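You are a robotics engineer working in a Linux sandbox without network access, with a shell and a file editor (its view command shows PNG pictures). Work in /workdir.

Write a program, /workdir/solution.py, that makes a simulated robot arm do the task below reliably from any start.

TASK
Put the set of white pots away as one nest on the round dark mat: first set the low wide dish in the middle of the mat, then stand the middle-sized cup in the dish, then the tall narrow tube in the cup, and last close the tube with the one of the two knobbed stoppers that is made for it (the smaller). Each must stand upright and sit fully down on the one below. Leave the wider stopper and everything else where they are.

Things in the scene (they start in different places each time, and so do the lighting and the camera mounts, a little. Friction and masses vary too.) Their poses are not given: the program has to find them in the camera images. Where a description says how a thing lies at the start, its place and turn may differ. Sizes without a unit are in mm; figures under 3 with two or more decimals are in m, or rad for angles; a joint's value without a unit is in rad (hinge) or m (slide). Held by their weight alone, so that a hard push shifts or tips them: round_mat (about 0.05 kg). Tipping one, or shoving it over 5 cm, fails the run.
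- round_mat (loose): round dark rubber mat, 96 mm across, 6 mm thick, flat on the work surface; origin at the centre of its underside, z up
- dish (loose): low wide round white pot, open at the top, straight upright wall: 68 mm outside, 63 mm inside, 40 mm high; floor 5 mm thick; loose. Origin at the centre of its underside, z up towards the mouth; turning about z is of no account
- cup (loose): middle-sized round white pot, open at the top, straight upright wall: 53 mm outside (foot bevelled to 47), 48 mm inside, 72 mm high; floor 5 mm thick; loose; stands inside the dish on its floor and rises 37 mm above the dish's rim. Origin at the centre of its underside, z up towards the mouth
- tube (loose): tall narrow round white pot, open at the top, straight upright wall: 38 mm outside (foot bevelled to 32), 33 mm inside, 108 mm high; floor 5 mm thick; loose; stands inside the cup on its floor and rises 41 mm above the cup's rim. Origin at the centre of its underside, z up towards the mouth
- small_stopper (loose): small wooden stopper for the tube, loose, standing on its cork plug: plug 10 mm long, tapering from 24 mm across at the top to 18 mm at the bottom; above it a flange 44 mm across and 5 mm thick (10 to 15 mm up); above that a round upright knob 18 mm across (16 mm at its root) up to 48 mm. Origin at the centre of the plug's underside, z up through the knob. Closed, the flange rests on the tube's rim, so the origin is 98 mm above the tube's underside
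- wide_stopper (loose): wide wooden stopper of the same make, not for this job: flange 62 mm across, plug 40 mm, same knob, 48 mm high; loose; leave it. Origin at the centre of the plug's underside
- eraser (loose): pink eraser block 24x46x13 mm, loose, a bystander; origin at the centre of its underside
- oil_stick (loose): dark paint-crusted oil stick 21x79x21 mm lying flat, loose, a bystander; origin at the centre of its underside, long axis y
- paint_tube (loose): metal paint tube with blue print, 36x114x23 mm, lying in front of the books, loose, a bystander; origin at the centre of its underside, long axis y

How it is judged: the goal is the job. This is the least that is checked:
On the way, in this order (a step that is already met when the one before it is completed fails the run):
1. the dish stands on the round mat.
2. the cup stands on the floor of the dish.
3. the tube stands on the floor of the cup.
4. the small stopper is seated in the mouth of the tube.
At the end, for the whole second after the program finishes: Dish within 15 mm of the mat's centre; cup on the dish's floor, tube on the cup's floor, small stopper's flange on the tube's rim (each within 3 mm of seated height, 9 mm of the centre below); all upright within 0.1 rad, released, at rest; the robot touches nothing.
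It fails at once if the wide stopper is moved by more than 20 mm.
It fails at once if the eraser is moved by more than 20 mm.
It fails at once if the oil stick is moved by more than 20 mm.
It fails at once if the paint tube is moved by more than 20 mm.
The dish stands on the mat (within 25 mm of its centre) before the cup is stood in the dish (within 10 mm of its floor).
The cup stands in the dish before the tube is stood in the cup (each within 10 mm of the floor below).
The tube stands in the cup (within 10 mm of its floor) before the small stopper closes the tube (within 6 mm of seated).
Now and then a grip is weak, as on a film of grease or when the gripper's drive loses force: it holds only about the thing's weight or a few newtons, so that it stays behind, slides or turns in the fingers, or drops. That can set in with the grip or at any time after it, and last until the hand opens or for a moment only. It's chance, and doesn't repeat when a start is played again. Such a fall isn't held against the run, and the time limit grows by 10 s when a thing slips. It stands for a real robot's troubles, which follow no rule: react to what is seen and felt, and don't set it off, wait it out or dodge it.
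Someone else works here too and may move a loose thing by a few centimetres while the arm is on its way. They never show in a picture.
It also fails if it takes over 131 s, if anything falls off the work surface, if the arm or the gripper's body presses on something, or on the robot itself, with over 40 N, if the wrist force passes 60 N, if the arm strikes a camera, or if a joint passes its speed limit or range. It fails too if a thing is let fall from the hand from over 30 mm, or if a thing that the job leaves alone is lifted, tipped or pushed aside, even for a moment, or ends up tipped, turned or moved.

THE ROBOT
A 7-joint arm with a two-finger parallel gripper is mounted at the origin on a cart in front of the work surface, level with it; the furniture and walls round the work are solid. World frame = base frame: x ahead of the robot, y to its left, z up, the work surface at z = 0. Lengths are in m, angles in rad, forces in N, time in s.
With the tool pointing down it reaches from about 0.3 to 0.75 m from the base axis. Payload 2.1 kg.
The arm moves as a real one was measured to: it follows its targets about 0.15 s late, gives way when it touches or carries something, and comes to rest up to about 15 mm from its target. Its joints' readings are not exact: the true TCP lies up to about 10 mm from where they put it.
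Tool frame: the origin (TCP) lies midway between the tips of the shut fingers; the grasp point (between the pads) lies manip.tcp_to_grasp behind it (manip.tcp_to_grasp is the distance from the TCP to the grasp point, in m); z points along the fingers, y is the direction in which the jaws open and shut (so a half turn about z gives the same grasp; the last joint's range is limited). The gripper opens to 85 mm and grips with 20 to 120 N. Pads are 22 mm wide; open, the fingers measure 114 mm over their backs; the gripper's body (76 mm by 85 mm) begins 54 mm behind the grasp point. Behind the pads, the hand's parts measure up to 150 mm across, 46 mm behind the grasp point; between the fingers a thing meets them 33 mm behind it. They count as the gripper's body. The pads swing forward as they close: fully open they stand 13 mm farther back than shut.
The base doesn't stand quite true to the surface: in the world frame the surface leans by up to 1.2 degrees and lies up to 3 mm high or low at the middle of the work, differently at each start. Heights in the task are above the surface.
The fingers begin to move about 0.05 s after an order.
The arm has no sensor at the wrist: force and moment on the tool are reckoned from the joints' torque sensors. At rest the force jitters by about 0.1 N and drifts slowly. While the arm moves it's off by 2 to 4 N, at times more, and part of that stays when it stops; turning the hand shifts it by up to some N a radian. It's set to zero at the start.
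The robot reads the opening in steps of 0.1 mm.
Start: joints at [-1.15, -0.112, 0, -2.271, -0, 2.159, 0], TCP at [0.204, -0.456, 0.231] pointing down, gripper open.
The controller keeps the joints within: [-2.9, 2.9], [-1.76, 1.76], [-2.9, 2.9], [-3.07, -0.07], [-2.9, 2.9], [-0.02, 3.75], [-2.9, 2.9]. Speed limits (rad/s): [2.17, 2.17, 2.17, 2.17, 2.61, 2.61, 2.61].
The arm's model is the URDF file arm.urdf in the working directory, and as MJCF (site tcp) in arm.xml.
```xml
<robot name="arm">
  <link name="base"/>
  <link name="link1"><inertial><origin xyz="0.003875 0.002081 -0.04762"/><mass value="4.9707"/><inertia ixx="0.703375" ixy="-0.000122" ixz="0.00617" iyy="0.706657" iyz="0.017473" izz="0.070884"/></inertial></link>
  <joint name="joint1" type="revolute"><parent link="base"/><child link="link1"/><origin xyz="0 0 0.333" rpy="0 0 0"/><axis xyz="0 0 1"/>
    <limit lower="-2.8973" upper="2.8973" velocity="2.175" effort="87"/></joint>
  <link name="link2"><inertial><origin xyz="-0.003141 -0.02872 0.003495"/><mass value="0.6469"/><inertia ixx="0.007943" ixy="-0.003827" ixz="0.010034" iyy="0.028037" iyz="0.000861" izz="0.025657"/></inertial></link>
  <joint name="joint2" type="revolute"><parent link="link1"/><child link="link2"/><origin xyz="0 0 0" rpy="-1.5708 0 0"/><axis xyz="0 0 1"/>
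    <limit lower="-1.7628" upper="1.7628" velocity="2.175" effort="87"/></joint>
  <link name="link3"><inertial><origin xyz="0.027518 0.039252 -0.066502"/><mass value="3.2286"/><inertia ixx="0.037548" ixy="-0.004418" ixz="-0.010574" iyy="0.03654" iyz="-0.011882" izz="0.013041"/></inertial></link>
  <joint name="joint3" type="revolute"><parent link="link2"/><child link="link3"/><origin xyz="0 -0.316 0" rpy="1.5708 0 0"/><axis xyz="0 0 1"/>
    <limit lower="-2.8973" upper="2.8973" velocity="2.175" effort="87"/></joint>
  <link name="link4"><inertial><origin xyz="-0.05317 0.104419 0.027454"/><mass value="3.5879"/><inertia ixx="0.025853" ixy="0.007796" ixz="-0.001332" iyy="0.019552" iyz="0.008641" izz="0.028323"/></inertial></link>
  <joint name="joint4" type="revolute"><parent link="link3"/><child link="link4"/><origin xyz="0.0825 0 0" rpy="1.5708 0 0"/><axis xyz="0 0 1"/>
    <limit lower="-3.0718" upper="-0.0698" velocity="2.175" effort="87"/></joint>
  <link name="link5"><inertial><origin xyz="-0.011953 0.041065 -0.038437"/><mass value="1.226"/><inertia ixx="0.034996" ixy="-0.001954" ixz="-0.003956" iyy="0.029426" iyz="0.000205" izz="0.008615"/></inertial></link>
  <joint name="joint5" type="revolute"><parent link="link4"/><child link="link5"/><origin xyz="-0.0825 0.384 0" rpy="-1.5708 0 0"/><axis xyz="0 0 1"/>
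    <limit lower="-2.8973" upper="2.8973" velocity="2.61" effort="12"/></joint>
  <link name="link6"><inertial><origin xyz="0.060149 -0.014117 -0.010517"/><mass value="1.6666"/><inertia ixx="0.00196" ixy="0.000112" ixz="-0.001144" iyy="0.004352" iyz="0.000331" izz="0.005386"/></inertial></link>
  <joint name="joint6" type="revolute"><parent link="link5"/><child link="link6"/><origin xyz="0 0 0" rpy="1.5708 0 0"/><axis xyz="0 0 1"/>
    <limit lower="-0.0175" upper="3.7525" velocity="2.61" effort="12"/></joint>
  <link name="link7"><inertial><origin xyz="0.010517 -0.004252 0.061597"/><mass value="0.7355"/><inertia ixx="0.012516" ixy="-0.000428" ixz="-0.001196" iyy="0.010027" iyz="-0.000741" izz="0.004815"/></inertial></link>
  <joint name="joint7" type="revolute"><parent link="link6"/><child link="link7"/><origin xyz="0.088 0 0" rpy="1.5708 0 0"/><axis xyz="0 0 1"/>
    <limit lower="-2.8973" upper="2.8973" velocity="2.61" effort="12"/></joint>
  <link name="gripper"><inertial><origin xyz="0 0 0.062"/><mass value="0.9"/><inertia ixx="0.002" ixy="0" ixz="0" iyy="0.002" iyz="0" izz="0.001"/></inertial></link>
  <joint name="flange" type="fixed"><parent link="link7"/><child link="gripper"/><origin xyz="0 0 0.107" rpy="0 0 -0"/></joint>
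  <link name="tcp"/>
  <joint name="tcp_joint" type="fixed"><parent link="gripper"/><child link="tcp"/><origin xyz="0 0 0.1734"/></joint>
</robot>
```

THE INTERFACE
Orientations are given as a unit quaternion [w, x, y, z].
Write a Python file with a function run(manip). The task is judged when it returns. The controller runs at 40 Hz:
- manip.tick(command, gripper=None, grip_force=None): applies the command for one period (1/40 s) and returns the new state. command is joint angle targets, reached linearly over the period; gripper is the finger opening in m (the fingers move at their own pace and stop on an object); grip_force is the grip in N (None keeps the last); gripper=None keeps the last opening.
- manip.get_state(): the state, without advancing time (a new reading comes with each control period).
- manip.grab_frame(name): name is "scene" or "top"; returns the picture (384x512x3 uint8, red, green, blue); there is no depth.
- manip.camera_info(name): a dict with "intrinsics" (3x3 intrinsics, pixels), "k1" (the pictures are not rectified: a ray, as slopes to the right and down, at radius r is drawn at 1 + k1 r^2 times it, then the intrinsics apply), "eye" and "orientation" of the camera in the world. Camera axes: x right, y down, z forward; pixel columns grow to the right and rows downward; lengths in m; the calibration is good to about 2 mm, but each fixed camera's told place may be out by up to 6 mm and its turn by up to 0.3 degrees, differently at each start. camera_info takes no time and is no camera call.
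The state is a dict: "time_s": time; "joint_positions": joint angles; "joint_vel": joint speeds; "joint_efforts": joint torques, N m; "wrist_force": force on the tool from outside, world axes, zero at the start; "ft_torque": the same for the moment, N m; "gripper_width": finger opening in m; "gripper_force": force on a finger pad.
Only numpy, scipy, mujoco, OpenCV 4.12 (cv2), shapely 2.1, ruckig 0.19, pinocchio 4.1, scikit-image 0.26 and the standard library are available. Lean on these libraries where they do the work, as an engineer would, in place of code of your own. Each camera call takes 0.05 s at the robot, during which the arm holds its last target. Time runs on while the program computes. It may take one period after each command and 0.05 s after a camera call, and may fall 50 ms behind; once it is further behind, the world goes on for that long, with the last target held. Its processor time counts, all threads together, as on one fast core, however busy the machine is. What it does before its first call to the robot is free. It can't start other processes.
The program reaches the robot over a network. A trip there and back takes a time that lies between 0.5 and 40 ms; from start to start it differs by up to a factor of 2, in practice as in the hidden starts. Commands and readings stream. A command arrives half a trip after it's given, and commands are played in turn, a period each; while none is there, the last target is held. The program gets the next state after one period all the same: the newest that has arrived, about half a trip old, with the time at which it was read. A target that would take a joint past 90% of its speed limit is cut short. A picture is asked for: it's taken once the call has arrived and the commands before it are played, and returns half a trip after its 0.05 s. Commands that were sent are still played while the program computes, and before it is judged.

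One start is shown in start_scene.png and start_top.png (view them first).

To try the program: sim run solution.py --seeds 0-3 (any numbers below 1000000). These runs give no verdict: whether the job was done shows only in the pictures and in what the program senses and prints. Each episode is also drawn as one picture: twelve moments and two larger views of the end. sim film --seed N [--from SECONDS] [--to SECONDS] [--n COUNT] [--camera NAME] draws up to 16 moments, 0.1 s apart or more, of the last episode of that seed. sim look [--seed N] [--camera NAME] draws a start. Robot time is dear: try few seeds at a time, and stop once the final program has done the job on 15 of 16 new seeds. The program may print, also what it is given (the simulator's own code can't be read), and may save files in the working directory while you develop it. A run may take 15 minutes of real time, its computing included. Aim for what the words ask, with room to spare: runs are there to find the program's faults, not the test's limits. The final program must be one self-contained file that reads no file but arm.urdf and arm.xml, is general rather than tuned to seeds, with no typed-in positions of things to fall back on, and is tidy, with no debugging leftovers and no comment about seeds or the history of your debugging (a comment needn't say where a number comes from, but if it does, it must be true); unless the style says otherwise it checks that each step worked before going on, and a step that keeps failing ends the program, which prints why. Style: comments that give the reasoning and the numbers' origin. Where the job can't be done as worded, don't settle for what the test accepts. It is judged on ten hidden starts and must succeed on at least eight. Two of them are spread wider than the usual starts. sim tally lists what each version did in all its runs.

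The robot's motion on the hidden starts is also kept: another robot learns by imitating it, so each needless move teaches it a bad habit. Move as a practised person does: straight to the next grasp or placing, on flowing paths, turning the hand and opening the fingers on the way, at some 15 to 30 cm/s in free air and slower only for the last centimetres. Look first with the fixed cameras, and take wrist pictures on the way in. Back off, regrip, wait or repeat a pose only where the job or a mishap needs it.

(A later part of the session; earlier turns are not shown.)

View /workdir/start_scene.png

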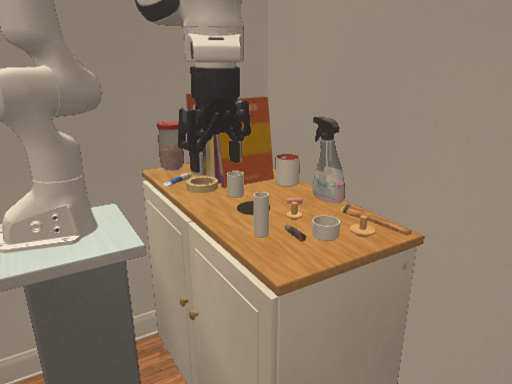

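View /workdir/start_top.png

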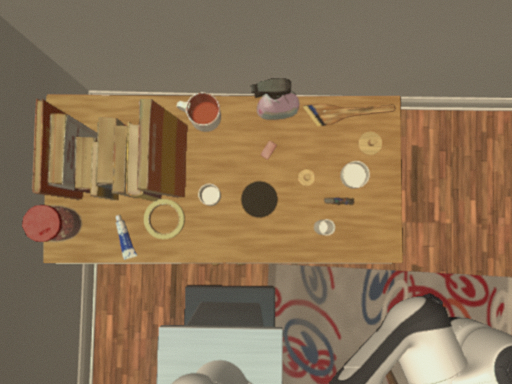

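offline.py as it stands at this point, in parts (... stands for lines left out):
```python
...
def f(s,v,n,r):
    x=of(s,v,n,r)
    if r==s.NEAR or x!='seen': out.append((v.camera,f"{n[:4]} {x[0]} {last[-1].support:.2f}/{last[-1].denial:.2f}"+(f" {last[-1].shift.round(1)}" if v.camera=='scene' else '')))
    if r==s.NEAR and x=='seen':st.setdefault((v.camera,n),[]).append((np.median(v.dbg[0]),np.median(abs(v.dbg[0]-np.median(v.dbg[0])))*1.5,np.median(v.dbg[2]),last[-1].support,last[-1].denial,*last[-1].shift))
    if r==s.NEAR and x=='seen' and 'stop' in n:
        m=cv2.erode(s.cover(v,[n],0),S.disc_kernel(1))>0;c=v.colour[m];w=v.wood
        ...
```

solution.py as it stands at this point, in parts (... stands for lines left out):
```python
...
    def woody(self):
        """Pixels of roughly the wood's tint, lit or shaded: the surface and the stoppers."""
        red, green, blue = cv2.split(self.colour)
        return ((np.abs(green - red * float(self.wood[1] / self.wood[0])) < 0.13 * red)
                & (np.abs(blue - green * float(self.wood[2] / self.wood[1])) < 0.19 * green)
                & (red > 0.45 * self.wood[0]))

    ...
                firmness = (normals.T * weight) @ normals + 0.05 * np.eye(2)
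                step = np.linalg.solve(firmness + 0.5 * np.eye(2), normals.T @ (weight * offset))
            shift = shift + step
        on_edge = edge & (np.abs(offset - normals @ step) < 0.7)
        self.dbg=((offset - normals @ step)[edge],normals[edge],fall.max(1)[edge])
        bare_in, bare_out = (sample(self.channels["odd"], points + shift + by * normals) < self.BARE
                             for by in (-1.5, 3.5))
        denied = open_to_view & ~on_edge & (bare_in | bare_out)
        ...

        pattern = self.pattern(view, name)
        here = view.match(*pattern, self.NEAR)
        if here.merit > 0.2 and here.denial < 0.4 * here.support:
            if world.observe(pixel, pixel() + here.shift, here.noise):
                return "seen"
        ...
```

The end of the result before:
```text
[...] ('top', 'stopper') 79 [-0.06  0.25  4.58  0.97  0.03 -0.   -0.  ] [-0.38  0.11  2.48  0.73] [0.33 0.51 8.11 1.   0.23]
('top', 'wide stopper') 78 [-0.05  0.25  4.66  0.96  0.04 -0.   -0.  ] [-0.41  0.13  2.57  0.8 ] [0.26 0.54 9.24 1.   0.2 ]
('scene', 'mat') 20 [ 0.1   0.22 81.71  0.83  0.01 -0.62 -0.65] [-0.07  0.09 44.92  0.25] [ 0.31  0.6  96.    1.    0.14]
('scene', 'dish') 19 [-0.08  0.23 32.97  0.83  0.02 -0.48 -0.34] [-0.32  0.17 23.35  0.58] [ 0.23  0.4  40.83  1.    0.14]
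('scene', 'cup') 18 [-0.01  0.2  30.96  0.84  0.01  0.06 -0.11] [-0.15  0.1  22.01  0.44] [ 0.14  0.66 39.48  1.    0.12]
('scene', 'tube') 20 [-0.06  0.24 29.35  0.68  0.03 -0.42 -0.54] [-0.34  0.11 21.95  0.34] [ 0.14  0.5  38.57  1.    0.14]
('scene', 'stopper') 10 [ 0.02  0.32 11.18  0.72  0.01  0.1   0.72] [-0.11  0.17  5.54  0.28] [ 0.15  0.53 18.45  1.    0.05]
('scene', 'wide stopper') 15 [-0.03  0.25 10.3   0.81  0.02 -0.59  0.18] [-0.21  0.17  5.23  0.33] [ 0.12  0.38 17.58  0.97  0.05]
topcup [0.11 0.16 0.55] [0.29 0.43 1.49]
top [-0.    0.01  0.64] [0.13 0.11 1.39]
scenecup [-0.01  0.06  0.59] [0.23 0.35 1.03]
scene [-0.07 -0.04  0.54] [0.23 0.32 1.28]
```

```bash
cd /workdir; python - <<'E'
s=open('solution.py').read()
s=s.replace("< 0.13 * red","< 0.2 * red").replace("< 0.19 * green","< 0.17 * green")
s=s.replace("normals @ step) < 0.7)","normals @ step) < 0.85)").replace("here.denial < 0.4 *","here.denial < 0.5 *")
s=s.replace("        self.dbg=((offset - normals @ step)[edge],normals[edge],fall.max(1)[edge])\n","")
open('solution.py','w').write(s)
s=open('offline.py').read()
s=s.replace("np.median(v.dbg[0]),np.median(abs(v.dbg[0]-np.median(v.dbg[0])))*1.5,np.median(v.dbg[2]),","last[-1].merit,")
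open('offline.py','w').write(s)
E
OMP_NUM_THREADS=1 python offline.py | tail -n +15
cat > devtail.py <<'E'

# ---- development wrapper
import pickle as _p, time as _t, traceback as _tb, sys as _sys
class _Proxy:
    def __init__(s,m): s.m=m;s.log=[];s.pics=[];s.txt=[];s.tcp_to_grasp=m.tcp_to_grasp;s.job=None
    def camera_info(s,c): return s.m.camera_info(c)
    def get_state(s): return s.m.get_state()
    def tick(s,q,g=None,f=None):
        g=_inject(s,g)
        st=s.m.tick(q,g,f);s.log.append((q,g,st,s.job.arm.pose));return st
    def grab_frame(s,c):
        a=s.m.get_state();im=s.m.grab_frame(c);b=s.m.get_state();w=s.job.world
        s.pics.append(dict(cam=c,im=im,a=a,b=b,t=a['time_s'],w={k:(v.copy() if hasattr(v,'copy') else v) for k,v in w.__dict__.items()}));return im
    def say(s,*a): s.txt.append((s.m.get_state()['time_s'],a))
def _inject(s,g): return g
_run=run
def run(manip):
    P=_Proxy(manip);last=[None]
    def wrap(cls,name,after=None,before=None):
        o=getattr(cls,name,None)
        if o is None: return
        def f(s,*a,**k):
            if before: before(s,*a,**k)
            r=o(s,*a,**k)
            if after: after(s,r,*a,**k)
            return r
        setattr(cls,name,f)
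    def ms(): m=last[0];return round(m.support,2),round(m.denial,2),m.shift.round(1)
    wrap(Job,'__init__',lambda s,r,*a:setattr(P,'job',s))
    wrap(View,'match',lambda s,r,*a:last.__setitem__(0,r))
    wrap(Eyes,'find',lambda s,r,v,n,re:P.say('   ',v.camera,n,re,r,*ms(),(s.world[n]*1e3).round(1)))
    wrap(Eyes,'find_hand',lambda s,r,v:P.say('   ',v.camera,'HAND',*ms(),'tcp err',((s.world.tool(v.q)[0]-forward(v.q)[0])*1e3).round(1)))
    wrap(World,'observe',lambda s,r,*a:r or P.say('    rejected'))
    wrap(World,'relocate',before=lambda s,n,xy:P.log and P.say('!MOVED',n,((xy-s[n])*1e3).round(1)))
    wrap(World,'take',lambda s,r,n,*a:P.say('take',n,(s['grip']*1e3).round(1),P.log[-1][2]['gripper_width'],P.log[-1][2]['gripper_force']))
    wrap(World,'let_go',before=lambda s,q:P.say('*let go',s.held,'grip',(s['grip']*1e3).round(1),'off seat',((s.frame(s.held,q)[0]-s.above(s[s.nest[-1]],SHAPES[s.held].seat))*1e3).round(1)))
    wrap(Job,'travel',before=lambda s,g,*a,**k:P.say('travel',g.round(3)))
    wrap(Job,'descend',lambda s,r,*a,**k:P.say('touched',r),lambda s,g,*a,**k:P.say('descend',((g-s.arm.goal)*1e3).round(1)))
    wrap(Mishap,'__init__',before=lambda s,*a:P.say('!MISHAP',*a))
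    wrap(Eyes,'find_fallen',lambda s,r,*a:P.say('!fallen',r))
    try: _run(P)
    except BaseException: print(_tb.format_exc()[-1500:]);raise
    finally:
        n=f'/workdir/data/run_{_t.time_ns()}.pkl'
        txt=[f'{t:6.2f} '+' '.join(map(str,a)) for t,a in P.txt]
        _p.dump(dict(log=P.log,pics=P.pics,txt=txt,info=P.job.world.info,eyes={k:v for k,v in P.job.eyes.__dict__.items() if k not in('manip','world')and isinstance(v,np.ndarray)}),open(n,'wb'))
        print('\n'.join(l for l in txt if l[7] in '!*'));print(n)
E
cat > go.sh <<'E'
#!/bin/bash
cat solution.py devtail.py $2 > dev.py; sim run dev.py --seeds $1 > o.txt; grep -v 'pkl\|printed:' o.txt | sed 's/(forces smoothed.*limit)//'
awk '/^seed/{s=$2+0} /pkl/{print "mv",$1,"data/r" s ".pkl"}' o.txt | sh
E
chmod +x go.sh; ./go.sh 0; python -c "
import pickle;print('\n'.join(pickle.load(open('data/r0.pkl','rb'))['txt']))"
```

```text
STUCK the stopper is nowhere to be seen
65 | 0.06 | mat s 1.00/0.00 | dish s 1.00/0.00 | cup s 1.00/0.00 | stop h 0.39/0.00
('top', 'mat') 80 [ 0.98  1.    0.   -0.01  0.01] [ 0.94  0.98  0.   -0.05] [0.99 1.   0.   0.03 0.06]
('top', 'dish') 80 [ 0.95  1.    0.   -0.01  0.  ] [ 0.69  0.86  0.   -0.14] [0.98 1.   0.12 0.05 0.03]
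('top', 'cup') 80 [ 0.95  1.    0.   -0.    0.  ] [ 0.91  0.97  0.   -0.03] [0.98 1.   0.03 0.01 0.02]
('top', 'tube') 79 [ 0.95  1.    0.   -0.   -0.01] [ 0.87  0.95  0.   -0.03] [0.98 1.   0.03 0.03 0.01]
('top', 'stopper') 79 [ 0.91  0.99  0.01 -0.   -0.  ] [ 0.52  0.8   0.   -0.08] [0.99 1.   0.2  0.09 0.07]
('top', 'wide stopper') 78 [ 0.91  0.98  0.02 -0.01 -0.  ] [ 0.56  0.83  0.   -0.09] [0.99 1.   0.17 0.07 0.16]
('scene', 'mat') 21 [ 0.8   0.82  0.01 -0.64 -0.89] [ 0.25  0.27  0.   -5.66] [1.   1.   0.2  5.65 2.09]
('scene', 'dish') 19 [ 0.81  0.84  0.01 -0.48 -0.34] [ 0.57  0.61  0.   -4.75] [0.99 1.   0.11 1.34 1.3 ]
('scene', 'cup') 19 [ 0.78  0.83  0.02  0.26 -0.24] [ 0.22  0.42  0.   -7.29] [0.99 1.   0.19 5.45 4.45]
('scene', 'tube') 21 [ 0.62  0.67  0.03 -0.63 -0.63] [ 0.21  0.31  0.   -6.95] [0.97 1.   0.12 3.86 5.4 ]
('scene', 'stopper') 10 [0.71 0.72 0.01 0.1  0.71] [ 0.24  0.25  0.   -0.32] [1.   1.   0.05 0.53 1.14]
('scene', 'wide stopper') 15 [ 0.83  0.84  0.01 -0.59  0.19] [ 0.31  0.34  0.   -7.82] [0.98 1.   0.03 0.55 1.25]
topcup [0.11 0.16 0.55] [0.29 0.43 1.49]
top [-0.    0.01  0.64] [0.13 0.11 1.39]
scenecup [-0.01  0.06  0.59] [0.23 0.35 1.03]
scene [-0.07 -0.04  0.54] [0.23 0.32 1.28]
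seed 0: ran (23.49 s, 0.12 s of it while the program computed)
  peaks : {'wrist_N': 14.1, 'joint_speed': 0.39}
      6.12 *let go dish grip [ 1.1 -0.3  2.4] off seat [-0.4  0.2 -0.1]
     11.05 *let go cup grip [-0.5 -0.2 40. ] off seat [ 0.3  0.3 -0.1]
     16.37 *let go tube grip [-0.  -0.  74.3] off seat [-0.  -0.4 -0.5]
     21.32 *let go stopper grip [ 0.3 -0.  23.2] off seat [ 0.9 -0.2 -0.5]
seed 0 drawn, picture: /workdir/pics/film_16_0.png
1 run
  0.06     top mat 7 seen 1.0 0.0 [-0. -0.] [ 430.6 -118.8]
  0.06     top mat 170 seen 1.0 0.0 [-0. -0.] [ 430.6 -118.8]
  0.12     top dish 7 seen 1.0 0.0 [-0.  0.] [529.7 -50.2]
  0.12     top dish 170 seen 1.0 0.0 [-0.  0.] [529.7 -50.2]
  0.12     top cup 7 seen 1.0 0.0 [-0. -0.] [ 384.7 -270.4]
  0.12     top cup 170 seen 1.0 0.0 [-0. -0.] [ 384.7 -270.4]
  0.12     top tube 7 seen 1.0 0.0 [-0. -0.] [ 489.7 -268.6]
  0.12     top tube 170 seen 1.0 0.0 [-0. -0.] [ 489.7 -268.6]
  0.17     top stopper 7 seen 1.0 0.0 [ 0. -0.] [ 549.8 -140.3]
  0.17     top stopper 170 seen 1.0 0.0 [ 0. -0.] [ 549.8 -140.3]
  0.17     top wide stopper 7 seen 0.98 0.02 [-0. -0.] [ 459.7 -349.5]
  0.17     top wide stopper 170 seen 0.98 0.02 [-0. -0.] [ 459.7 -349.5]
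  0.23     scene HAND 1.0 0.0 [ 2.8 -1.8] tcp err [ 1.7 -0.2  1.1]
  0.23     scene mat 7 seen 0.64 0.0 [-2.1 -1.5] [ 427.6 -115.6]
  0.23     scene dish 7 seen 1.0 0.0 [ 0.2 -0.7] [526.8 -47.6]
  0.23     scene cup 7 seen 1.0 0.0 [0.3 0.4] [ 382.6 -267.6]
  0.23     scene tube 7 seen 0.7 0.0 [0.3 0.6] [ 487.3 -265.4]
  0.23     scene stopper 7 seen 0.41 0.02 [0.3 0.6] [ 546.5 -139.2]
  0.23     scene wide stopper 7 seen 0.89 0.0 [0.5 0.6] [ 455.8 -350.7]
  0.23 travel [ 0.526 -0.054  0.059  0.007  0.015 -0.785]
  3.19     top HAND 0.94 0.0 [0.7 0.6] tcp err [-0.4  3.1 -1.4]
  3.26     scene HAND 0.91 0.0 [0.1 0.2] tcp err [-0.4  3.  -1.4]
  3.26     scene dish 28 seen 0.97 0.0 [ 0.1 -0.2] [526.3 -48.5]
  3.26 descend [  0.7   2.4 -51.9   1.1   0.2  -4.5]
  4.16 touched False
  4.25     top HAND 0.86 0.0 [-0.   0.3] tcp err [-0.6  3.2 -1.5]
  4.25     top mat 7 seen 0.73 0.0 [ 0.1 -0.1] [ 427.4 -117.6]
  4.25     top cup 7 seen 1.0 0.0 [0.1 0. ] [ 381.2 -268.4]
  4.25     top tube 7 seen 1.0 0.0 [ 0.1 -0. ] [ 486.2 -266. ]
  4.25     top stopper 7 hidden 0.2 0.05 [-0.1 -0.1] [ 546.8 -139.3]
  4.25     top wide stopper 7 seen 0.98 0.02 [-0.1  0.1] [ 456.9 -349.2]
  4.31     scene HAND 0.91 0.0 [-0.1  0.3] tcp err [-0.6  3.2 -1.7]
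  4.31     scene mat 7 seen 0.55 0.0 [-0.1  0.2] [ 427.4 -117.7]
  4.31     scene cup 7 seen 1.0 0.0 [ 0.2 -0.2] [ 381.5 -268.6]
  4.31     scene tube 7 seen 0.73 0.0 [ 0.3 -0.2] [ 486.3 -266.4]
  4.31     scene stopper 7 seen 0.42 0.0 [0.1 0.4] [ 546.6 -139.8]
  4.31     scene wide stopper 7 seen 0.89 0.0 [0.1 0.2] [ 456.7 -349.6]
  4.43 take dish [-0.6  0.   3.6] 0.06552 58.44608088140376
  4.43 travel [ 0.428 -0.121  0.036  0.008  0.014 -0.735]
  5.53     scene HAND 0.79 0.0 [-0.5 -0.3] tcp err [-1.1  2.8 -2. ]
  5.53     scene mat 28 seen 0.33 0.0 [-0.1  0.3] [ 426.9 -118.3]
  5.53     scene dish 7 seen 0.78 0.0 [ 0.7 -0.9] [526.2 -50.3]
  5.53 descend [ -1.8  -0.3 -23.    0.8  -3.4  -1. ]
  6.12 touched True
  6.12 *let go dish grip [ 1.1 -0.3  2.4] off seat [-0.4  0.2 -0.1]
  6.22     top HAND 0.88 0.0 [0.  0.8] tcp err [-0.3  2.5 -1.8]
  6.22     top mat 7 seen 0.42 0.05 [-0.4 -0.1] [ 427.2 -119.4]
  6.22     top cup 7 seen 1.0 0.0 [0.1 0. ] [ 381.5 -270.1]
  6.22     top tube 7 seen 1.0 0.0 [0. 0.] [ 486.5 -267.6]
  6.22     top stopper 7 seen 1.0 0.0 [-0. -0.] [ 546.5 -141.2]
  6.22     top wide stopper 7 seen 0.98 0.02 [-0.  0.] [ 456.8 -350.8]
  6.28     scene HAND 0.79 0.0 [-0.3 -0.2] tcp err [-0.7  2.6 -2.1]
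  6.28     scene mat 7 seen 0.31 0.0 [-0.   0.2] [ 427.1 -119.5]
  6.28     scene cup 7 seen 0.8 0.0 [ 0.1 -0.2] [ 381.5 -270.3]
  6.28     scene tube 7 seen 0.73 0.0 [ 0.1 -0.1] [ 486.4 -267.9]
  6.28     scene stopper 7 seen 0.41 0.02 [0.1 0.3] [ 546.3 -141.5]
  6.28     scene wide stopper 7 seen 0.89 0.0 [0.1 0.1] [ 456.5 -351.1]
  6.33 travel [ 0.381 -0.274  0.093  0.007  0.011 -0.676]
  7.68     scene HAND 0.71 0.0 [ 0.1 -0.4] tcp err [ 0.8  2.6 -2.4]
  7.68     scene cup 28 seen 0.8 0.0 [ 0.1 -0.1] [ 381.3 -270.4]
  7.68 descend [ -0.    0.8 -51.2  -0.1   0.7  -0. ]
  8.58 touched False
  8.67     top HAND 0.83 0.0 [0.5 1. ] tcp err [ 1.   2.1 -1.9]
  8.67     top mat 7 seen 0.91 0.0 [ 0.1 -0.1] [ 427.6 -120.1]
  8.67     top dish 7 seen 1.0 0.0 [ 0.3 -0.4] [ 427.7 -120.3]
  8.67     top tube 7 seen 1.0 0.0 [0. 0.] [ 487.  -267.8]
  8.67     top stopper 7 seen 1.0 0.0 [-0.1  0.1] [ 546.9 -141.6]
  8.67     top wide stopper 7 seen 0.81 0.0 [-0.1  0.1] [ 457.4 -350.9]
  8.73     scene HAND 0.79 0.0 [-0.3 -0.1] tcp err [ 1.1  2.1 -1.9]
  8.73     scene mat 7 seen 0.31 0.0 [-0.   0.2] [ 427.6 -120.1]
  8.73     scene dish 7 seen 0.52 0.0 [ 0.4 -0.2] [ 428.  -120.5]
  8.73     scene tube 7 seen 0.73 0.0 [ 0.1 -0.2] [ 486.9 -267.9]
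  8.73     scene stopper 7 seen 0.42 0.0 [0.1 0.2] [ 546.7 -141.9]
  8.73     scene wide stopper 7 seen 0.89 0.0 [0.  0.1] [ 457.2 -351.1]
  8.93 take cup [-1.8  0.  40.7] 0.052192 52.7781693264842
  8.93 travel [ 0.429 -0.126  0.113  0.006  0.013 -0.645]
 10.18     scene HAND 0.97 0.0 [ 0.2 -0.3] tcp err [ 0.8  2.2 -1.8]
 10.18     scene mat 28 seen 0.66 0.0 [0.2 0.2] [ 427.7 -120.3]
 10.18     scene dish 28 seen 0.86 0.0 [ 0.1 -0.3] [ 428.  -120.6]
 10.18     scene cup 7 seen 0.81 0.0 [ 0.6 -0.5] [ 381.8 -271.5]
 10.18 descend [ -0.8   1.3 -57.6  -0.5  -3.1   4.3]
 11.05 touched True
 11.05 *let go cup grip [-0.5 -0.2 40. ] off seat [ 0.3  0.3 -0.1]
 11.14     top HAND 0.92 0.0 [0.  0.1] tcp err [ 0.   1.9 -2.4]
 11.14     top mat 7 seen 0.41 0.02 [-0.1 -0.9] [ 427.6 -121.1]
 11.14     rejected
 11.14     top dish 7 hidden 0.25 0.0 [-2.2  0.6] [ 427.9 -121.3]
 11.14     top tube 7 seen 1.0 0.0 [ 0. -0.] [ 486.6 -269. ]
 11.14     top stopper 7 seen 1.0 0.0 [-0.2 -0.1] [ 546.5 -142.7]
 11.14     top wide stopper 7 seen 0.98 0.02 [ 0.1 -0. ] [ 456.9 -352.1]
 11.20     scene HAND 0.88 0.0 [-0.2 -0.2] tcp err [-0.1  1.9 -2.4]
 11.20     scene mat 7 seen 0.64 0.0 [0.1 0.2] [ 427.6 -121.1]
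 11.20     scene dish 7 seen 0.7 0.0 [ 0.1 -0.4] [ 427.9 -121.3]
 11.20     scene tube 7 seen 0.73 0.0 [ 0.1 -0.2] [ 486.5 -269.1]
 11.20     scene stopper 7 seen 0.41 0.02 [0.1 0.2] [ 546.4 -142.8]
 11.20     scene wide stopper 7 seen 0.89 0.0 [0.  0.1] [ 456.8 -352.2]
 11.22 travel [ 0.486 -0.274  0.132  0.002  0.01  -0.596]
 12.62     scene HAND 1.0 0.0 [-0.4 -0.2] tcp err [ 1.3  2.8 -3. ]
 12.62     scene tube 28 seen 0.73 0.0 [ 0.1 -0.2] [ 486.4 -269.1]
 12.62 descend [  0.1   0.6 -55.1   0.5  -0.1   4. ]
 13.54 touched False
 13.62     top HAND 0.92 0.0 [ 0.4 -0.1] tcp err [ 0.8  2.8 -3. ]
 13.62     top mat 7 seen 0.64 0.0 [ 0.1 -0. ] [ 427.5 -121.2]
 13.62     top dish 7 seen 0.56 0.0 [-0.  0.] [ 427.8 -121.2]
 13.62     top stopper 7 seen 1.0 0.0 [-0.1 -0.1] [ 546.3 -142.8]
 13.62     top wide stopper 7 hidden 0.0 0.08 [3. 7.] [ 456.7 -352. ]
 13.68     scene HAND 0.85 0.0 [ 0. -0.] tcp err [ 0.8  2.8 -2.9]
 13.68     scene mat 7 seen 0.64 0.0 [0.1 0.2] [ 427.5 -121.2]
 13.68     scene dish 7 seen 0.7 0.0 [ 0.1 -0.4] [ 427.8 -121.2]
 13.68     scene cup 7 seen 0.42 0.0 [0.4 0.2] [ 428.4 -121.3]
 13.68     scene stopper 7 seen 0.42 0.0 [0.1 0.3] [ 546.2 -142.8]
 13.68     scene wide stopper 7 seen 0.89 0.0 [0.  0.1] [ 456.6 -352.1]
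 13.88 take tube [-0.9 -0.  74.7] 0.037072 50.058671683073044
 13.88 travel [ 0.429 -0.127  0.184  0.005  0.009 -0.558]
 15.19     scene HAND 0.82 0.0 [ 0.4 -0. ] tcp err [ 0.7  2.3 -2.4]
 15.19     scene mat 28 seen 0.64 0.0 [0.  0.2] [ 427.3 -121.4]
 15.19     scene dish 28 seen 0.73 0.0 [ 0.1 -0.3] [ 427.8 -121.3]
 15.19     scene cup 7 seen 0.42 0.0 [0.2 0.2] [ 428.4 -121.6]
 15.19     scene tube 7 seen 0.94 0.0 [ 0.4 -0.3] [ 486.3 -269.4]
 15.19 descend [ -0.4   1.7 -89.5   1.2  -2.    4.4]
 16.37 touched True
 16.37 *let go tube grip [-0.  -0.  74.3] off seat [-0.  -0.4 -0.5]
 16.46     top HAND 0.92 0.0 [-0.2  0.1] tcp err [-0.2  1.9 -2.7]
 16.46     top mat 7 seen 0.41 0.02 [-0.1 -0.8] [ 427.5 -121.6]
 16.46     rejected
 16.46     top dish 7 hidden 0.25 0.0 [-1.6  1. ] [ 427.8 -121.5]
 16.46     top stopper 7 seen 1.0 0.0 [-0.1 -0. ] [ 546.2 -143.2]
 16.46     top wide stopper 7 seen 0.98 0.02 [-0.1  0. ] [ 456.6 -352.5]
 16.52     scene HAND 0.91 0.0 [0.1 0. ] tcp err [-0.2  1.9 -2.7]
 16.52     scene mat 7 seen 0.64 0.0 [0.  0.2] [ 427.5 -121.6]
 16.52     scene dish 7 seen 0.73 0.0 [ 0.1 -0.3] [ 427.8 -121.5]
 16.52     scene cup 7 seen 0.27 0.0 [ 0.1 -0.4] [ 428.5 -121.9]
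 16.52     scene stopper 7 seen 0.95 0.05 [0.1 0.2] [ 546.1 -143.3]
 16.52     scene wide stopper 7 seen 1.0 0.0 [0.  0.1] [ 456.5 -352.6]
 16.54 travel [ 0.547 -0.147  0.074  0.004  0.007 -0.574]
 17.93     scene HAND 0.97 0.0 [-0.3 -0.2] tcp err [-0.1  2.6 -3.5]
 17.93     scene stopper 28 seen 0.97 0.03 [0.1 0.2] [ 546.2 -143.3]
 17.93 descend [  0.1   0.6 -48.1   0.    0.2   4.8]
 18.81 touched False
 18.90     top HAND 0.95 0.03 [ 0.2 -0.1] tcp err [-0.6  2.6 -3.5]
 18.90     top mat 7 hidden 0.22 0.02 [ 0.1 -0.1] [ 427.3 -121.7]
 18.90     rejected
 18.90     top dish 7 hidden 0.28 0.02 [ 3.3 -0.4] [ 427.7 -121.5]
 18.90     top wide stopper 7 seen 0.98 0.02 [ 0.1 -0. ] [ 456.4 -352.6]
 18.96     scene HAND 0.94 0.0 [-0.5  0. ] tcp err [-0.6  2.7 -3.5]
 18.96     scene mat 7 seen 0.64 0.0 [0.  0.2] [ 427.4 -121.7]
 18.96     scene dish 7 seen 0.72 0.0 [ 0.1 -0.3] [ 427.9 -121.5]
 18.96     scene cup 7 seen 0.27 0.0 [ 0.1 -0.4] [ 428.6 -121.8]
 18.96     scene tube 7 seen 0.36 0.0 [ 0.5 -0.1] [ 429.  -122.4]
 18.96     scene wide stopper 7 seen 1.0 0.0 [0.  0.1] [ 456.5 -352.8]
 19.16 take stopper [ 0.3  0.  23.4] 0.016352 48.76690029644976
 19.16 travel [ 0.429 -0.125  0.174  0.004  0.008 -0.556]
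 20.64     scene HAND 0.79 0.0 [-0.6 -0. ] tcp err [ 0.4  2.3 -2.6]
 20.64     scene mat 28 seen 0.64 0.0 [0.  0.2] [ 427.4 -121.9]
 20.64     scene dish 28 seen 0.72 0.0 [ 0.1 -0.3] [ 427.9 -121.5]
 20.64     scene cup 7 seen 0.27 0.0 [ 0.1 -0.2] [ 428.7 -121.8]
 20.64     scene tube 7 seen 0.36 0.0 [ 0.2 -0.1] [ 429.2 -122.4]
 20.64     rejected
 20.64     scene stopper 7 hidden 0.2 0.0 [-6.8  4.2] [ 546.2 -143.4]
 20.64 descend [  0.3   0.5 -31.9   0.1   0.2   4.2]
 21.32 touched True
 21.32 *let go stopper grip [ 0.3 -0.  23.2] off seat [ 0.9 -0.2 -0.5]
 21.40     top HAND 0.84 0.0 [-0.4  0.1] tcp err [ 0.3  2.2 -2.5]
 21.40     top mat 7 seen 0.34 0.02 [ 0. -1.] [ 427.6 -121.9]
 21.40     top dish 7 seen 0.25 0.0 [-1.   0.2] [ 428.  -121.2]
 21.40     top wide stopper 7 seen 0.95 0.05 [-0.1 -0.1] [ 456.6 -352.8]
 21.46     scene HAND 1.0 0.0 [-0.  0.] tcp err [ 0.3  2.2 -2.5]
 21.46     scene mat 7 seen 0.64 0.0 [-0.   0.2] [ 427.5 -122. ]
 21.46     scene dish 7 seen 0.72 0.0 [ 0.1 -0.2] [ 428.  -121.2]
 21.46     scene cup 7 seen 0.25 0.0 [ 0.  -1.8] [ 428.9 -121.8]
 21.46     scene tube 7 hidden 0.19 0.0 [-0.  -3.8] [ 429.3 -122.4]
 21.46     scene wide stopper 7 seen 1.0 0.0 [0. 0.] [ 456.5 -352.8]
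```

View /workdir/pics/film_16_0.png

```bash
cd /workdir; cat > tr.py <<'E'
import pickle,sys,numpy as np,solution as S
np.set_printoptions(precision=1,suppress=True,linewidth=200,floatmode='fixed')
d=pickle.load(open(f'data/r{sys.argv[1]}.pkl','rb'));a,b=map(float,sys.argv[2:4]);k=int(sys.argv[4]) if len(sys.argv)>4 else 1
if k:
  for q,g,s,p in d['log'][::k]:
    if a<=s['time_s']<=b:
        m=S.forward(s['joint_positions'])[0]
        print(f"{s['time_s']:.2f}",m*1e3,'err',(m-p[:3])*1e3,'cmd',(S.forward(q)[0]-p[:3])*1e3,'F',s['wrist_force'],f"{g*1e3:.0f} {s['gripper_width']*1e3:.1f} {s['gripper_force']:.1f}")
else:
  for l in d['txt']:
    if a<=float(l[:6])<=b: print(l)
E
python tr.py 0 12.4 17 2
```

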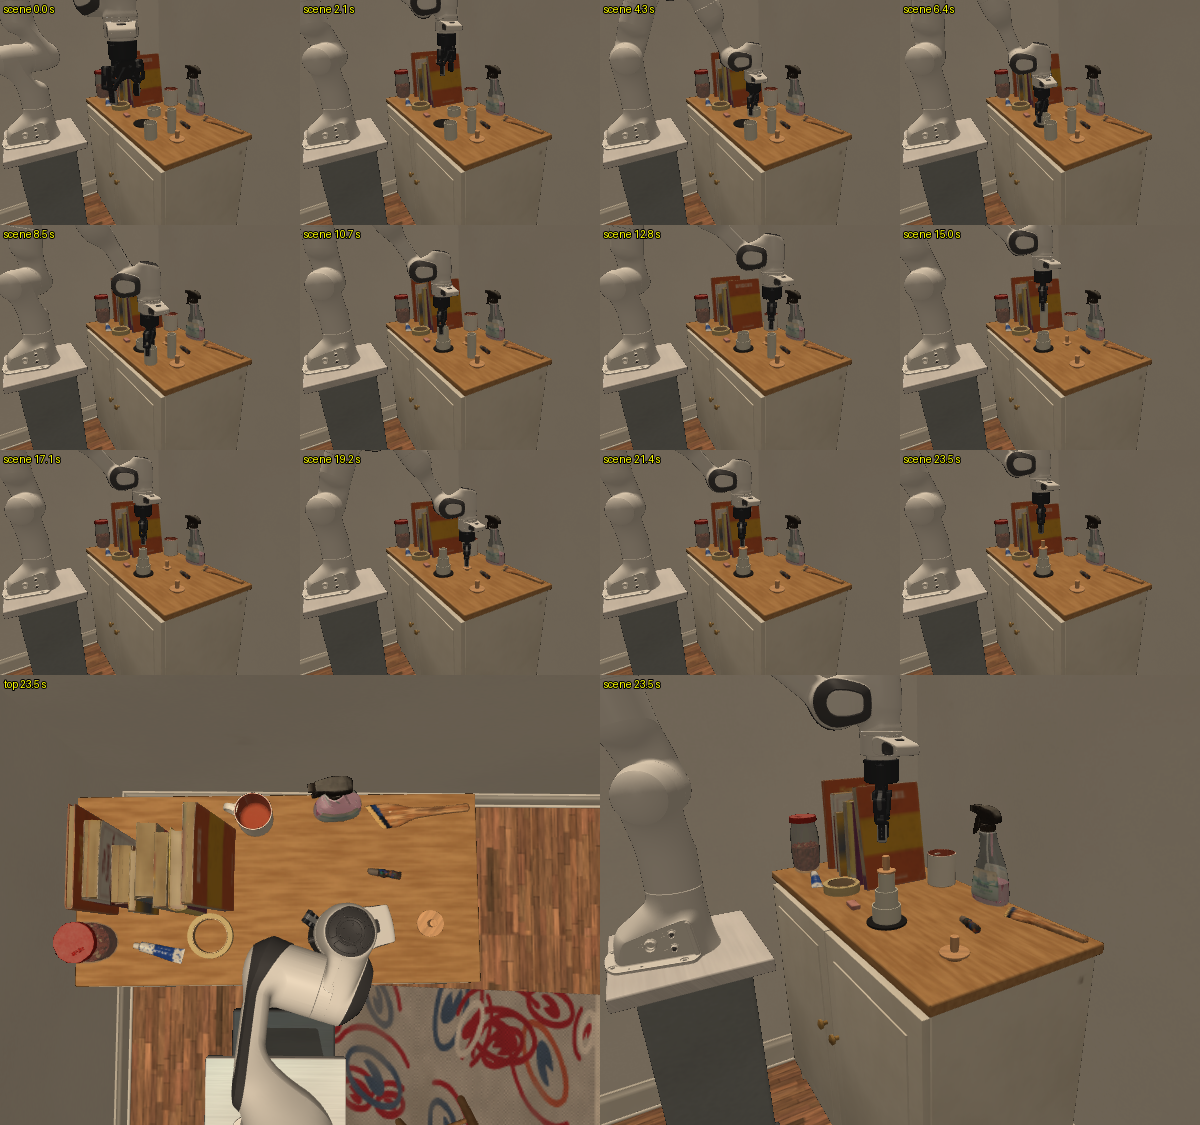

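```text
12.43 [ 482.0 -264.4  139.4] err [-1.6  3.2  3.7] cmd [ 2.6 -9.2 -0.7] F [-2.9 -0.4 -1.1] 68 68.0 0.0
12.47 [ 483.5 -269.3  138.1] err [-1.3  1.5  4.2] cmd [ 2.8 -7.6  1.0] F [-1.9 -0.4  0.4] 68 68.0 0.0
12.53 [ 484.0 -272.2  136.2] err [-1.5  0.5  3.8] cmd [ 2.2 -6.1  2.6] F [-2.3  0.1 -0.5] 68 68.0 0.0
12.64 [ 483.8 -273.8  133.4] err [-2.0 -0.4  1.7] cmd [ 2.1 -5.7  2.6] F [-2.9  1.4 -0.5] 68 68.0 0.0
12.69 [ 484.1 -273.9  133.4] err [-1.8 -0.4  2.0] cmd [ 3.6 -6.9 -1.9] F [-3.1  1.3  0.2] 68 68.0 0.0
12.74 [ 484.3 -274.1  133.5] err [-1.5 -0.6  2.8] cmd [ 4.2 -6.7 -5.1] F [-2.8  1.6 -0.0] 68 68.0 0.0
12.79 [ 484.6 -274.2  133.4] err [-1.3 -1.0  4.2] cmd [ 4.5 -6.2 -7.9] F [-2.5  1.9  0.2] 68 68.0 0.0
12.84 [ 485.1 -274.5  132.4] err [-0.8 -1.4  5.8] cmd [  4.8  -5.9 -10.2] F [-2.6  1.0  1.1] 68 68.0 0.0
12.89 [ 485.5 -274.7  129.9] err [-0.4 -1.8  7.1] cmd [  5.0  -5.8 -11.9] F [-3.0 -0.1  1.5] 68 68.0 0.0
12.94 [ 485.6 -274.8  125.8] err [-0.4 -1.9  7.7] cmd [  5.3  -5.8 -12.8] F [-3.1 -0.9  1.2] 68 68.0 0.0
12.99 [ 485.5 -274.7  120.5] err [-0.5 -1.8  7.9] cmd [  5.6  -5.6 -12.8] F [-3.3 -0.4  0.7] 68 68.0 0.0
13.04 [ 485.3 -274.6  114.3] err [-0.7 -1.7  7.6] cmd [  5.7  -5.5 -12.1] F [-2.7 -0.3  0.5] 68 68.0 0.0
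13.09 [ 485.2 -274.5  107.7] err [-0.8 -1.7  7.2] cmd [  5.7  -5.3 -10.7] F [-3.4  0.8  0.3] 68 68.0 0.0
13.14 [ 485.3 -274.6  101.3] err [-0.7 -1.7  6.7] cmd [ 5.5 -5.0 -8.8] F [-3.5 -0.8 -0.2] 68 68.0 0.0
13.19 [ 485.4 -274.6   95.2] err [-0.6 -1.7  6.0] cmd [ 5.1 -4.6 -6.6] F [-3.3  0.2  0.6] 68 68.0 0.0
13.24 [ 485.5 -274.7   89.8] err [-0.4 -1.8  5.2] cmd [ 4.6 -4.2 -4.2] F [-4.5 -0.8 -1.2] 68 68.0 0.0
13.29 [ 485.6 -274.7   85.3] err [-0.4 -1.9  4.3] cmd [ 4.1 -3.7 -1.9] F [-4.0 -1.7 -0.8] 68 68.0 0.0
13.34 [ 485.6 -274.7   81.8] err [-0.3 -1.9  3.3] cmd [ 3.6 -3.2 -0.1] F [-5.7 -0.1  0.1] 68 68.0 0.0
13.39 [ 485.5 -274.7   79.3] err [-0.4 -1.8  2.3] cmd [ 3.3 -2.8  0.8] F [-4.6 -0.0  0.1] 68 68.0 0.0
13.44 [ 485.4 -274.6   77.9] err [-0.6 -1.7  1.5] cmd [ 3.3 -2.6  0.5] F [-5.8  1.4 -0.3] 68 68.0 0.0
13.49 [ 485.2 -274.5   77.4] err [-0.8 -1.6  1.0] cmd [ 3.7 -2.5 -1.0] F [-5.9  1.2  0.0] 68 68.0 0.0
13.54 [ 485.1 -274.4   77.4] err [-0.9 -1.6  1.0] cmd [ 3.8 -2.3 -1.3] F [-5.5  1.2  0.6] 68 68.0 0.0
13.71 [ 485.0 -274.3   77.1] err [-0.9 -1.4  0.7] cmd [ 3.8 -2.3 -1.3] F [-5.1  0.4  0.2] 0 53.6 0.0
13.76 [ 485.0 -274.3   77.0] err [-1.0 -1.4  0.6] cmd [ 3.8 -2.3 -1.3] F [-4.7  0.6 -0.1] 0 46.1 0.0
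13.81 [ 485.0 -274.2   76.9] err [-1.0 -1.3  0.5] cmd [ 3.8 -2.3 -1.3] F [-4.8  1.0  0.5] 0 38.6 0.4
13.86 [ 485.6 -274.5   77.4] err [-0.4 -1.6  1.0] cmd [ 3.8 -2.3 -1.3] F [-3.7  0.3  0.2] 0 37.1 50.0
13.91 [ 485.5 -274.4   77.2] err [-0.5 -1.5  0.8] cmd [ 3.5 -2.0 -0.8] F [-4.6  1.4  0.7] 0 37.1 50.2
13.96 [ 485.5 -274.4   77.2] err [-0.5 -1.5  0.6] cmd [-0.5  0.6  5.1] F [-5.5  1.4  1.9] 0 37.1 50.3
14.01 [ 485.5 -274.4   77.2] err [-0.5 -1.5 -0.4] cmd [-5.3  3.5 12.0] F [-5.3  1.5  2.0] 0 37.1 50.3
14.06 [ 485.6 -274.4   77.3] err [-0.4 -1.5 -2.9] cmd [-6.7  4.6 16.8] F [-5.6  1.7 -0.9] 0 37.1 50.2
14.11 [ 485.4 -274.3   77.9] err [-0.5 -1.6 -6.7] cmd [-8.9  7.6 21.6] F [-5.1  1.3 -2.1] 0 37.1 50.1
14.16 [ 484.8 -273.8   79.9] err [ -0.9  -1.8 -10.9] cmd [-11.8  11.7  25.6] F [-4.3  0.7 -3.7] 0 37.1 50.1
14.21 [ 484.1 -273.0   84.4] err [ -0.8  -2.9 -14.5] cmd [-14.6  15.6  28.5] F [-4.2 -0.0 -5.2] 0 37.1 50.1
14.26 [ 483.8 -271.4   91.9] err [  0.1  -4.6 -16.7] cmd [-17.2  19.2  30.1] F [-4.2 -0.3 -4.8] 0 37.1 50.1
14.31 [ 483.5 -268.6  102.1] err [  1.8  -6.6 -17.3] cmd [-19.4  22.3  30.1] F [-3.4 -0.9 -4.1] 0 37.1 50.1
14.36 [ 482.7 -263.9  114.2] err [  3.5  -8.5 -16.7] cmd [-21.3  24.9  28.7] F [-2.4 -1.4 -3.3] 0 37.1 50.1
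14.41 [ 480.8 -257.4  127.3] err [  4.7 -10.0 -15.3] cmd [-22.4  26.9  26.2] F [-1.4 -2.2 -2.8] 0 37.1 50.1
14.46 [ 477.8 -248.9  140.4] err [  5.4 -11.1 -13.4] cmd [-22.9  28.1  22.9] F [-2.9 -2.3 -2.9] 0 37.1 50.1
14.51 [ 473.8 -239.0  152.8] err [  5.4 -11.7 -11.4] cmd [-22.6  28.6  18.9] F [-3.2 -1.9 -1.0] 0 37.1 50.1
14.56 [ 469.0 -227.8  163.9] err [  5.1 -12.0  -9.3] cmd [-21.8  28.5  14.7] F [-3.8 -1.7 -2.7] 0 37.1 50.1
14.61 [ 463.9 -216.0  173.2] err [  4.6 -12.1  -7.4] cmd [-20.5  27.6  10.4] F [-2.0 -1.4 -0.7] 0 37.1 50.1
14.66 [ 458.6 -203.8  180.6] err [  4.0 -12.0  -5.5] cmd [-18.8  26.2   6.6] F [-2.8  0.2 -1.8] 0 37.1 50.1
14.71 [ 453.6 -191.5  185.9] err [  3.5 -11.6  -3.8] cmd [-16.9  24.2   3.6] F [-5.1 -0.6 -0.7] 0 37.1 50.1
14.76 [ 448.8 -179.6  189.1] err [  3.1 -10.9  -2.4] cmd [-14.0  21.5   1.8] F [-3.1 -0.5 -2.0] 0 37.1 50.1
14.81 [ 444.4 -168.4  190.6] err [ 2.6 -9.9 -1.5] cmd [-8.7 17.6  1.1] F [-3.5 -0.2  1.0] 0 37.1 50.1
14.86 [ 440.0 -157.9  190.7] err [ 1.7 -8.5 -1.3] cmd [-4.7 13.8 -0.5] F [-3.9 -0.3 -1.1] 0 37.1 50.1
14.91 [ 436.0 -148.7  190.1] err [ 0.6 -6.9 -1.0] cmd [-1.8 10.4 -2.2] F [-4.0 -0.5 -2.6] 0 37.1 50.1
14.96 [ 433.1 -141.2  189.3] err [ 0.1 -5.4 -0.4] cmd [ 0.3  7.2 -2.4] F [-4.5  1.5 -1.5] 0 37.1 50.1
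15.01 [ 431.4 -135.4  187.9] err [ 0.1 -4.0  0.2] cmd [ 1.9  4.5 -1.2] F [-4.2  1.0 -1.2] 0 37.1 50.1
15.06 [ 430.4 -131.2  186.1] err [ 0.1 -2.7  0.1] cmd [2.8 2.6 0.9] F [-4.5 -0.3 -1.0] 0 37.1 50.1
15.11 [ 429.6 -128.6  184.1] err [-0.0 -1.5 -0.7] cmd [3.2 1.5 3.2] F [-4.8 -0.2 -0.7] 0 37.1 50.1
15.22 [ 428.9 -127.0  182.0] err [-0.6 -0.4 -2.3] cmd [3.1 1.7 4.3] F [-5.0 -1.4 -0.9] 0 37.1 50.1
15.27 [ 429.1 -127.0  182.1] err [-0.4 -0.4 -2.0] cmd [3.0 3.0 1.9] F [-4.4 -1.3 -0.6] 0 37.1 50.1
15.32 [ 429.2 -126.9  182.3] err [-0.2 -0.6 -1.3] cmd [ 4.1  2.9 -1.4] F [-4.2 -1.6 -0.6] 0 37.1 50.1
15.37 [ 429.2 -126.8  182.2] err [-0.1 -0.8  0.0] cmd [ 5.8  2.5 -5.3] F [-4.1 -1.5 -1.1] 0 37.1 50.1
15.42 [ 429.0 -126.6  181.8] err [-0.2 -1.1  1.9] cmd [ 7.0  1.8 -8.7] F [-4.5 -1.5 -0.7] 0 37.1 50.1
15.47 [ 428.7 -126.3  180.6] err [-0.3 -1.1  4.2] cmd [  7.9   1.2 -11.3] F [-4.8 -0.9 -0.5] 0 37.1 50.1
15.52 [ 428.5 -125.8  178.2] err [-0.5 -0.9  6.2] cmd [  8.5   0.6 -13.4] F [-5.0 -1.5  0.0] 0 37.1 50.1
15.57 [ 428.4 -125.4  174.1] err [-0.6 -0.5  7.6] cmd [  8.8   0.6 -14.8] F [-2.9 -1.1 -0.3] 0 37.1 50.1
15.62 [ 428.4 -125.2  168.6] err [-0.6 -0.3  8.4] cmd [  9.1   0.5 -15.6] F [-1.5  0.1  0.7] 0 37.1 50.1
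15.67 [ 428.5 -125.1  161.8] err [-0.5 -0.2  8.6] cmd [  9.3   0.3 -15.8] F [-2.6  0.6 -1.9] 0 37.1 50.1
15.72 [ 428.7 -125.1  154.3] err [-0.3 -0.2  8.4] cmd [  9.4   0.2 -15.4] F [-2.4  1.3 -0.5] 0 37.1 50.1
15.77 [ 428.8 -125.2  146.3] err [-0.2 -0.3  7.9] cmd [  9.3   0.1 -14.3] F [-4.2  0.4 -2.2] 0 37.1 50.1
15.82 [ 429.1 -125.3  138.3] err [ 0.1 -0.4  7.2] cmd [  9.1   0.2 -12.7] F [-4.6  0.1 -1.8] 0 37.1 50.1
15.87 [ 429.3 -125.3  130.6] err [ 0.3 -0.4  6.4] cmd [  8.7   0.3 -10.7] F [-4.2  1.3 -1.2] 0 37.1 50.1
15.92 [ 429.5 -125.4  123.5] err [ 0.5 -0.5  5.6] cmd [ 8.3  0.3 -9.1] F [-3.4  1.8 -2.3] 0 37.1 50.1
15.97 [ 429.6 -125.5  117.2] err [ 0.6 -0.6  4.9] cmd [ 7.9  0.5 -7.3] F [-2.9  0.9 -1.8] 0 37.1 50.1
16.02 [ 429.7 -125.5  111.7] err [ 0.7 -0.6  4.2] cmd [ 7.4  0.6 -5.5] F [-3.7  0.2 -1.5] 0 37.1 50.1
16.07 [ 429.6 -125.5  107.0] err [ 0.6 -0.6  3.6] cmd [ 6.9  0.7 -3.9] F [-3.7  0.5 -1.8] 0 37.1 50.1
16.12 [ 429.5 -125.4  103.2] err [ 0.5 -0.5  2.9] cmd [ 6.4  0.9 -2.5] F [-4.4  0.6 -1.5] 0 37.1 50.1
16.17 [ 429.4 -125.4  100.2] err [ 0.4 -0.5  2.3] cmd [ 6.1  1.0 -1.7] F [-3.6  0.4 -2.3] 0 37.1 50.1
16.22 [ 429.2 -125.3   97.9] err [ 0.2 -0.4  1.8] cmd [ 6.0  1.0 -1.8] F [-3.8  0.2 -1.0] 0 37.1 50.1
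16.27 [ 429.0 -125.2   96.2] err [ 0.0 -0.3  1.6] cmd [ 6.1  0.9 -2.8] F [-3.9  0.0 -0.2] 0 37.1 50.1
16.32 [ 428.9 -125.1   94.9] err [-0.2 -0.2  1.7] cmd [ 6.1  0.9 -2.5] F [-4.8  0.2 -0.2] 0 37.1 50.1
16.37 [ 429.1 -125.1   94.1] err [ 0.0 -0.2  2.2] cmd [ 6.0  1.0 -2.0] F [-7.0 -0.3  9.7] 0 37.1 51.0
16.54 [ 429.7 -125.2   93.8] err [ 0.7 -0.3 -0.3] cmd [ 5.4  1.2 -0.2] F [-3.6  0.3  0.1] 54 52.6 0.0
16.59 [ 429.7 -125.2   93.8] err [ 0.7 -0.3 -0.3] cmd [2.1 2.4 4.9] F [-3.8  0.4 -0.2] 54 54.0 0.0
16.64 [ 429.7 -125.2   93.8] err [ 0.7 -0.3 -1.1] cmd [-4.5  4.8 14.8] F [-4.1  0.7 -0.5] 54 54.0 0.0
16.69 [ 429.7 -125.2   93.9] err [ 0.7 -0.3 -3.4] cmd [-6.3  5.3 20.6] F [-4.5  0.7 -1.3] 54 54.0 0.0
16.74 [ 429.8 -125.3   95.0] err [ 0.8 -0.4 -6.6] cmd [-7.1  5.2 24.1] F [-3.7  0.9 -2.4] 54 54.0 0.0
16.79 [ 429.3 -125.1   98.2] err [ 0.3 -0.2 -9.6] cmd [-7.5  5.0 25.6] F [-3.4 -0.1 -5.0] 54 54.0 0.0
16.84 [ 428.9 -124.9  104.1] err [ -0.1   0.0 -11.4] cmd [-7.1  4.4 24.8] F [-3.1  0.3 -2.0] 54 54.0 0.0
16.89 [ 428.8 -124.8  112.3] err [ -0.4   0.1 -11.7] cmd [-2.9  3.1 20.5] F [-2.4 -1.3 -2.1] 54 54.0 0.0
16.94 [ 429.0 -124.7  121.9] err [ -1.2   0.4 -10.4] cmd [ 2.7  1.6 14.5] F [-4.0 -0.8 -3.1] 54 54.0 0.0
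16.99 [ 429.6 -124.8  131.7] err [-3.0  0.7 -8.1] cmd [8.8 0.0 7.8] F [-3.2 -0.6 -0.5] 54 54.0 0.0
```

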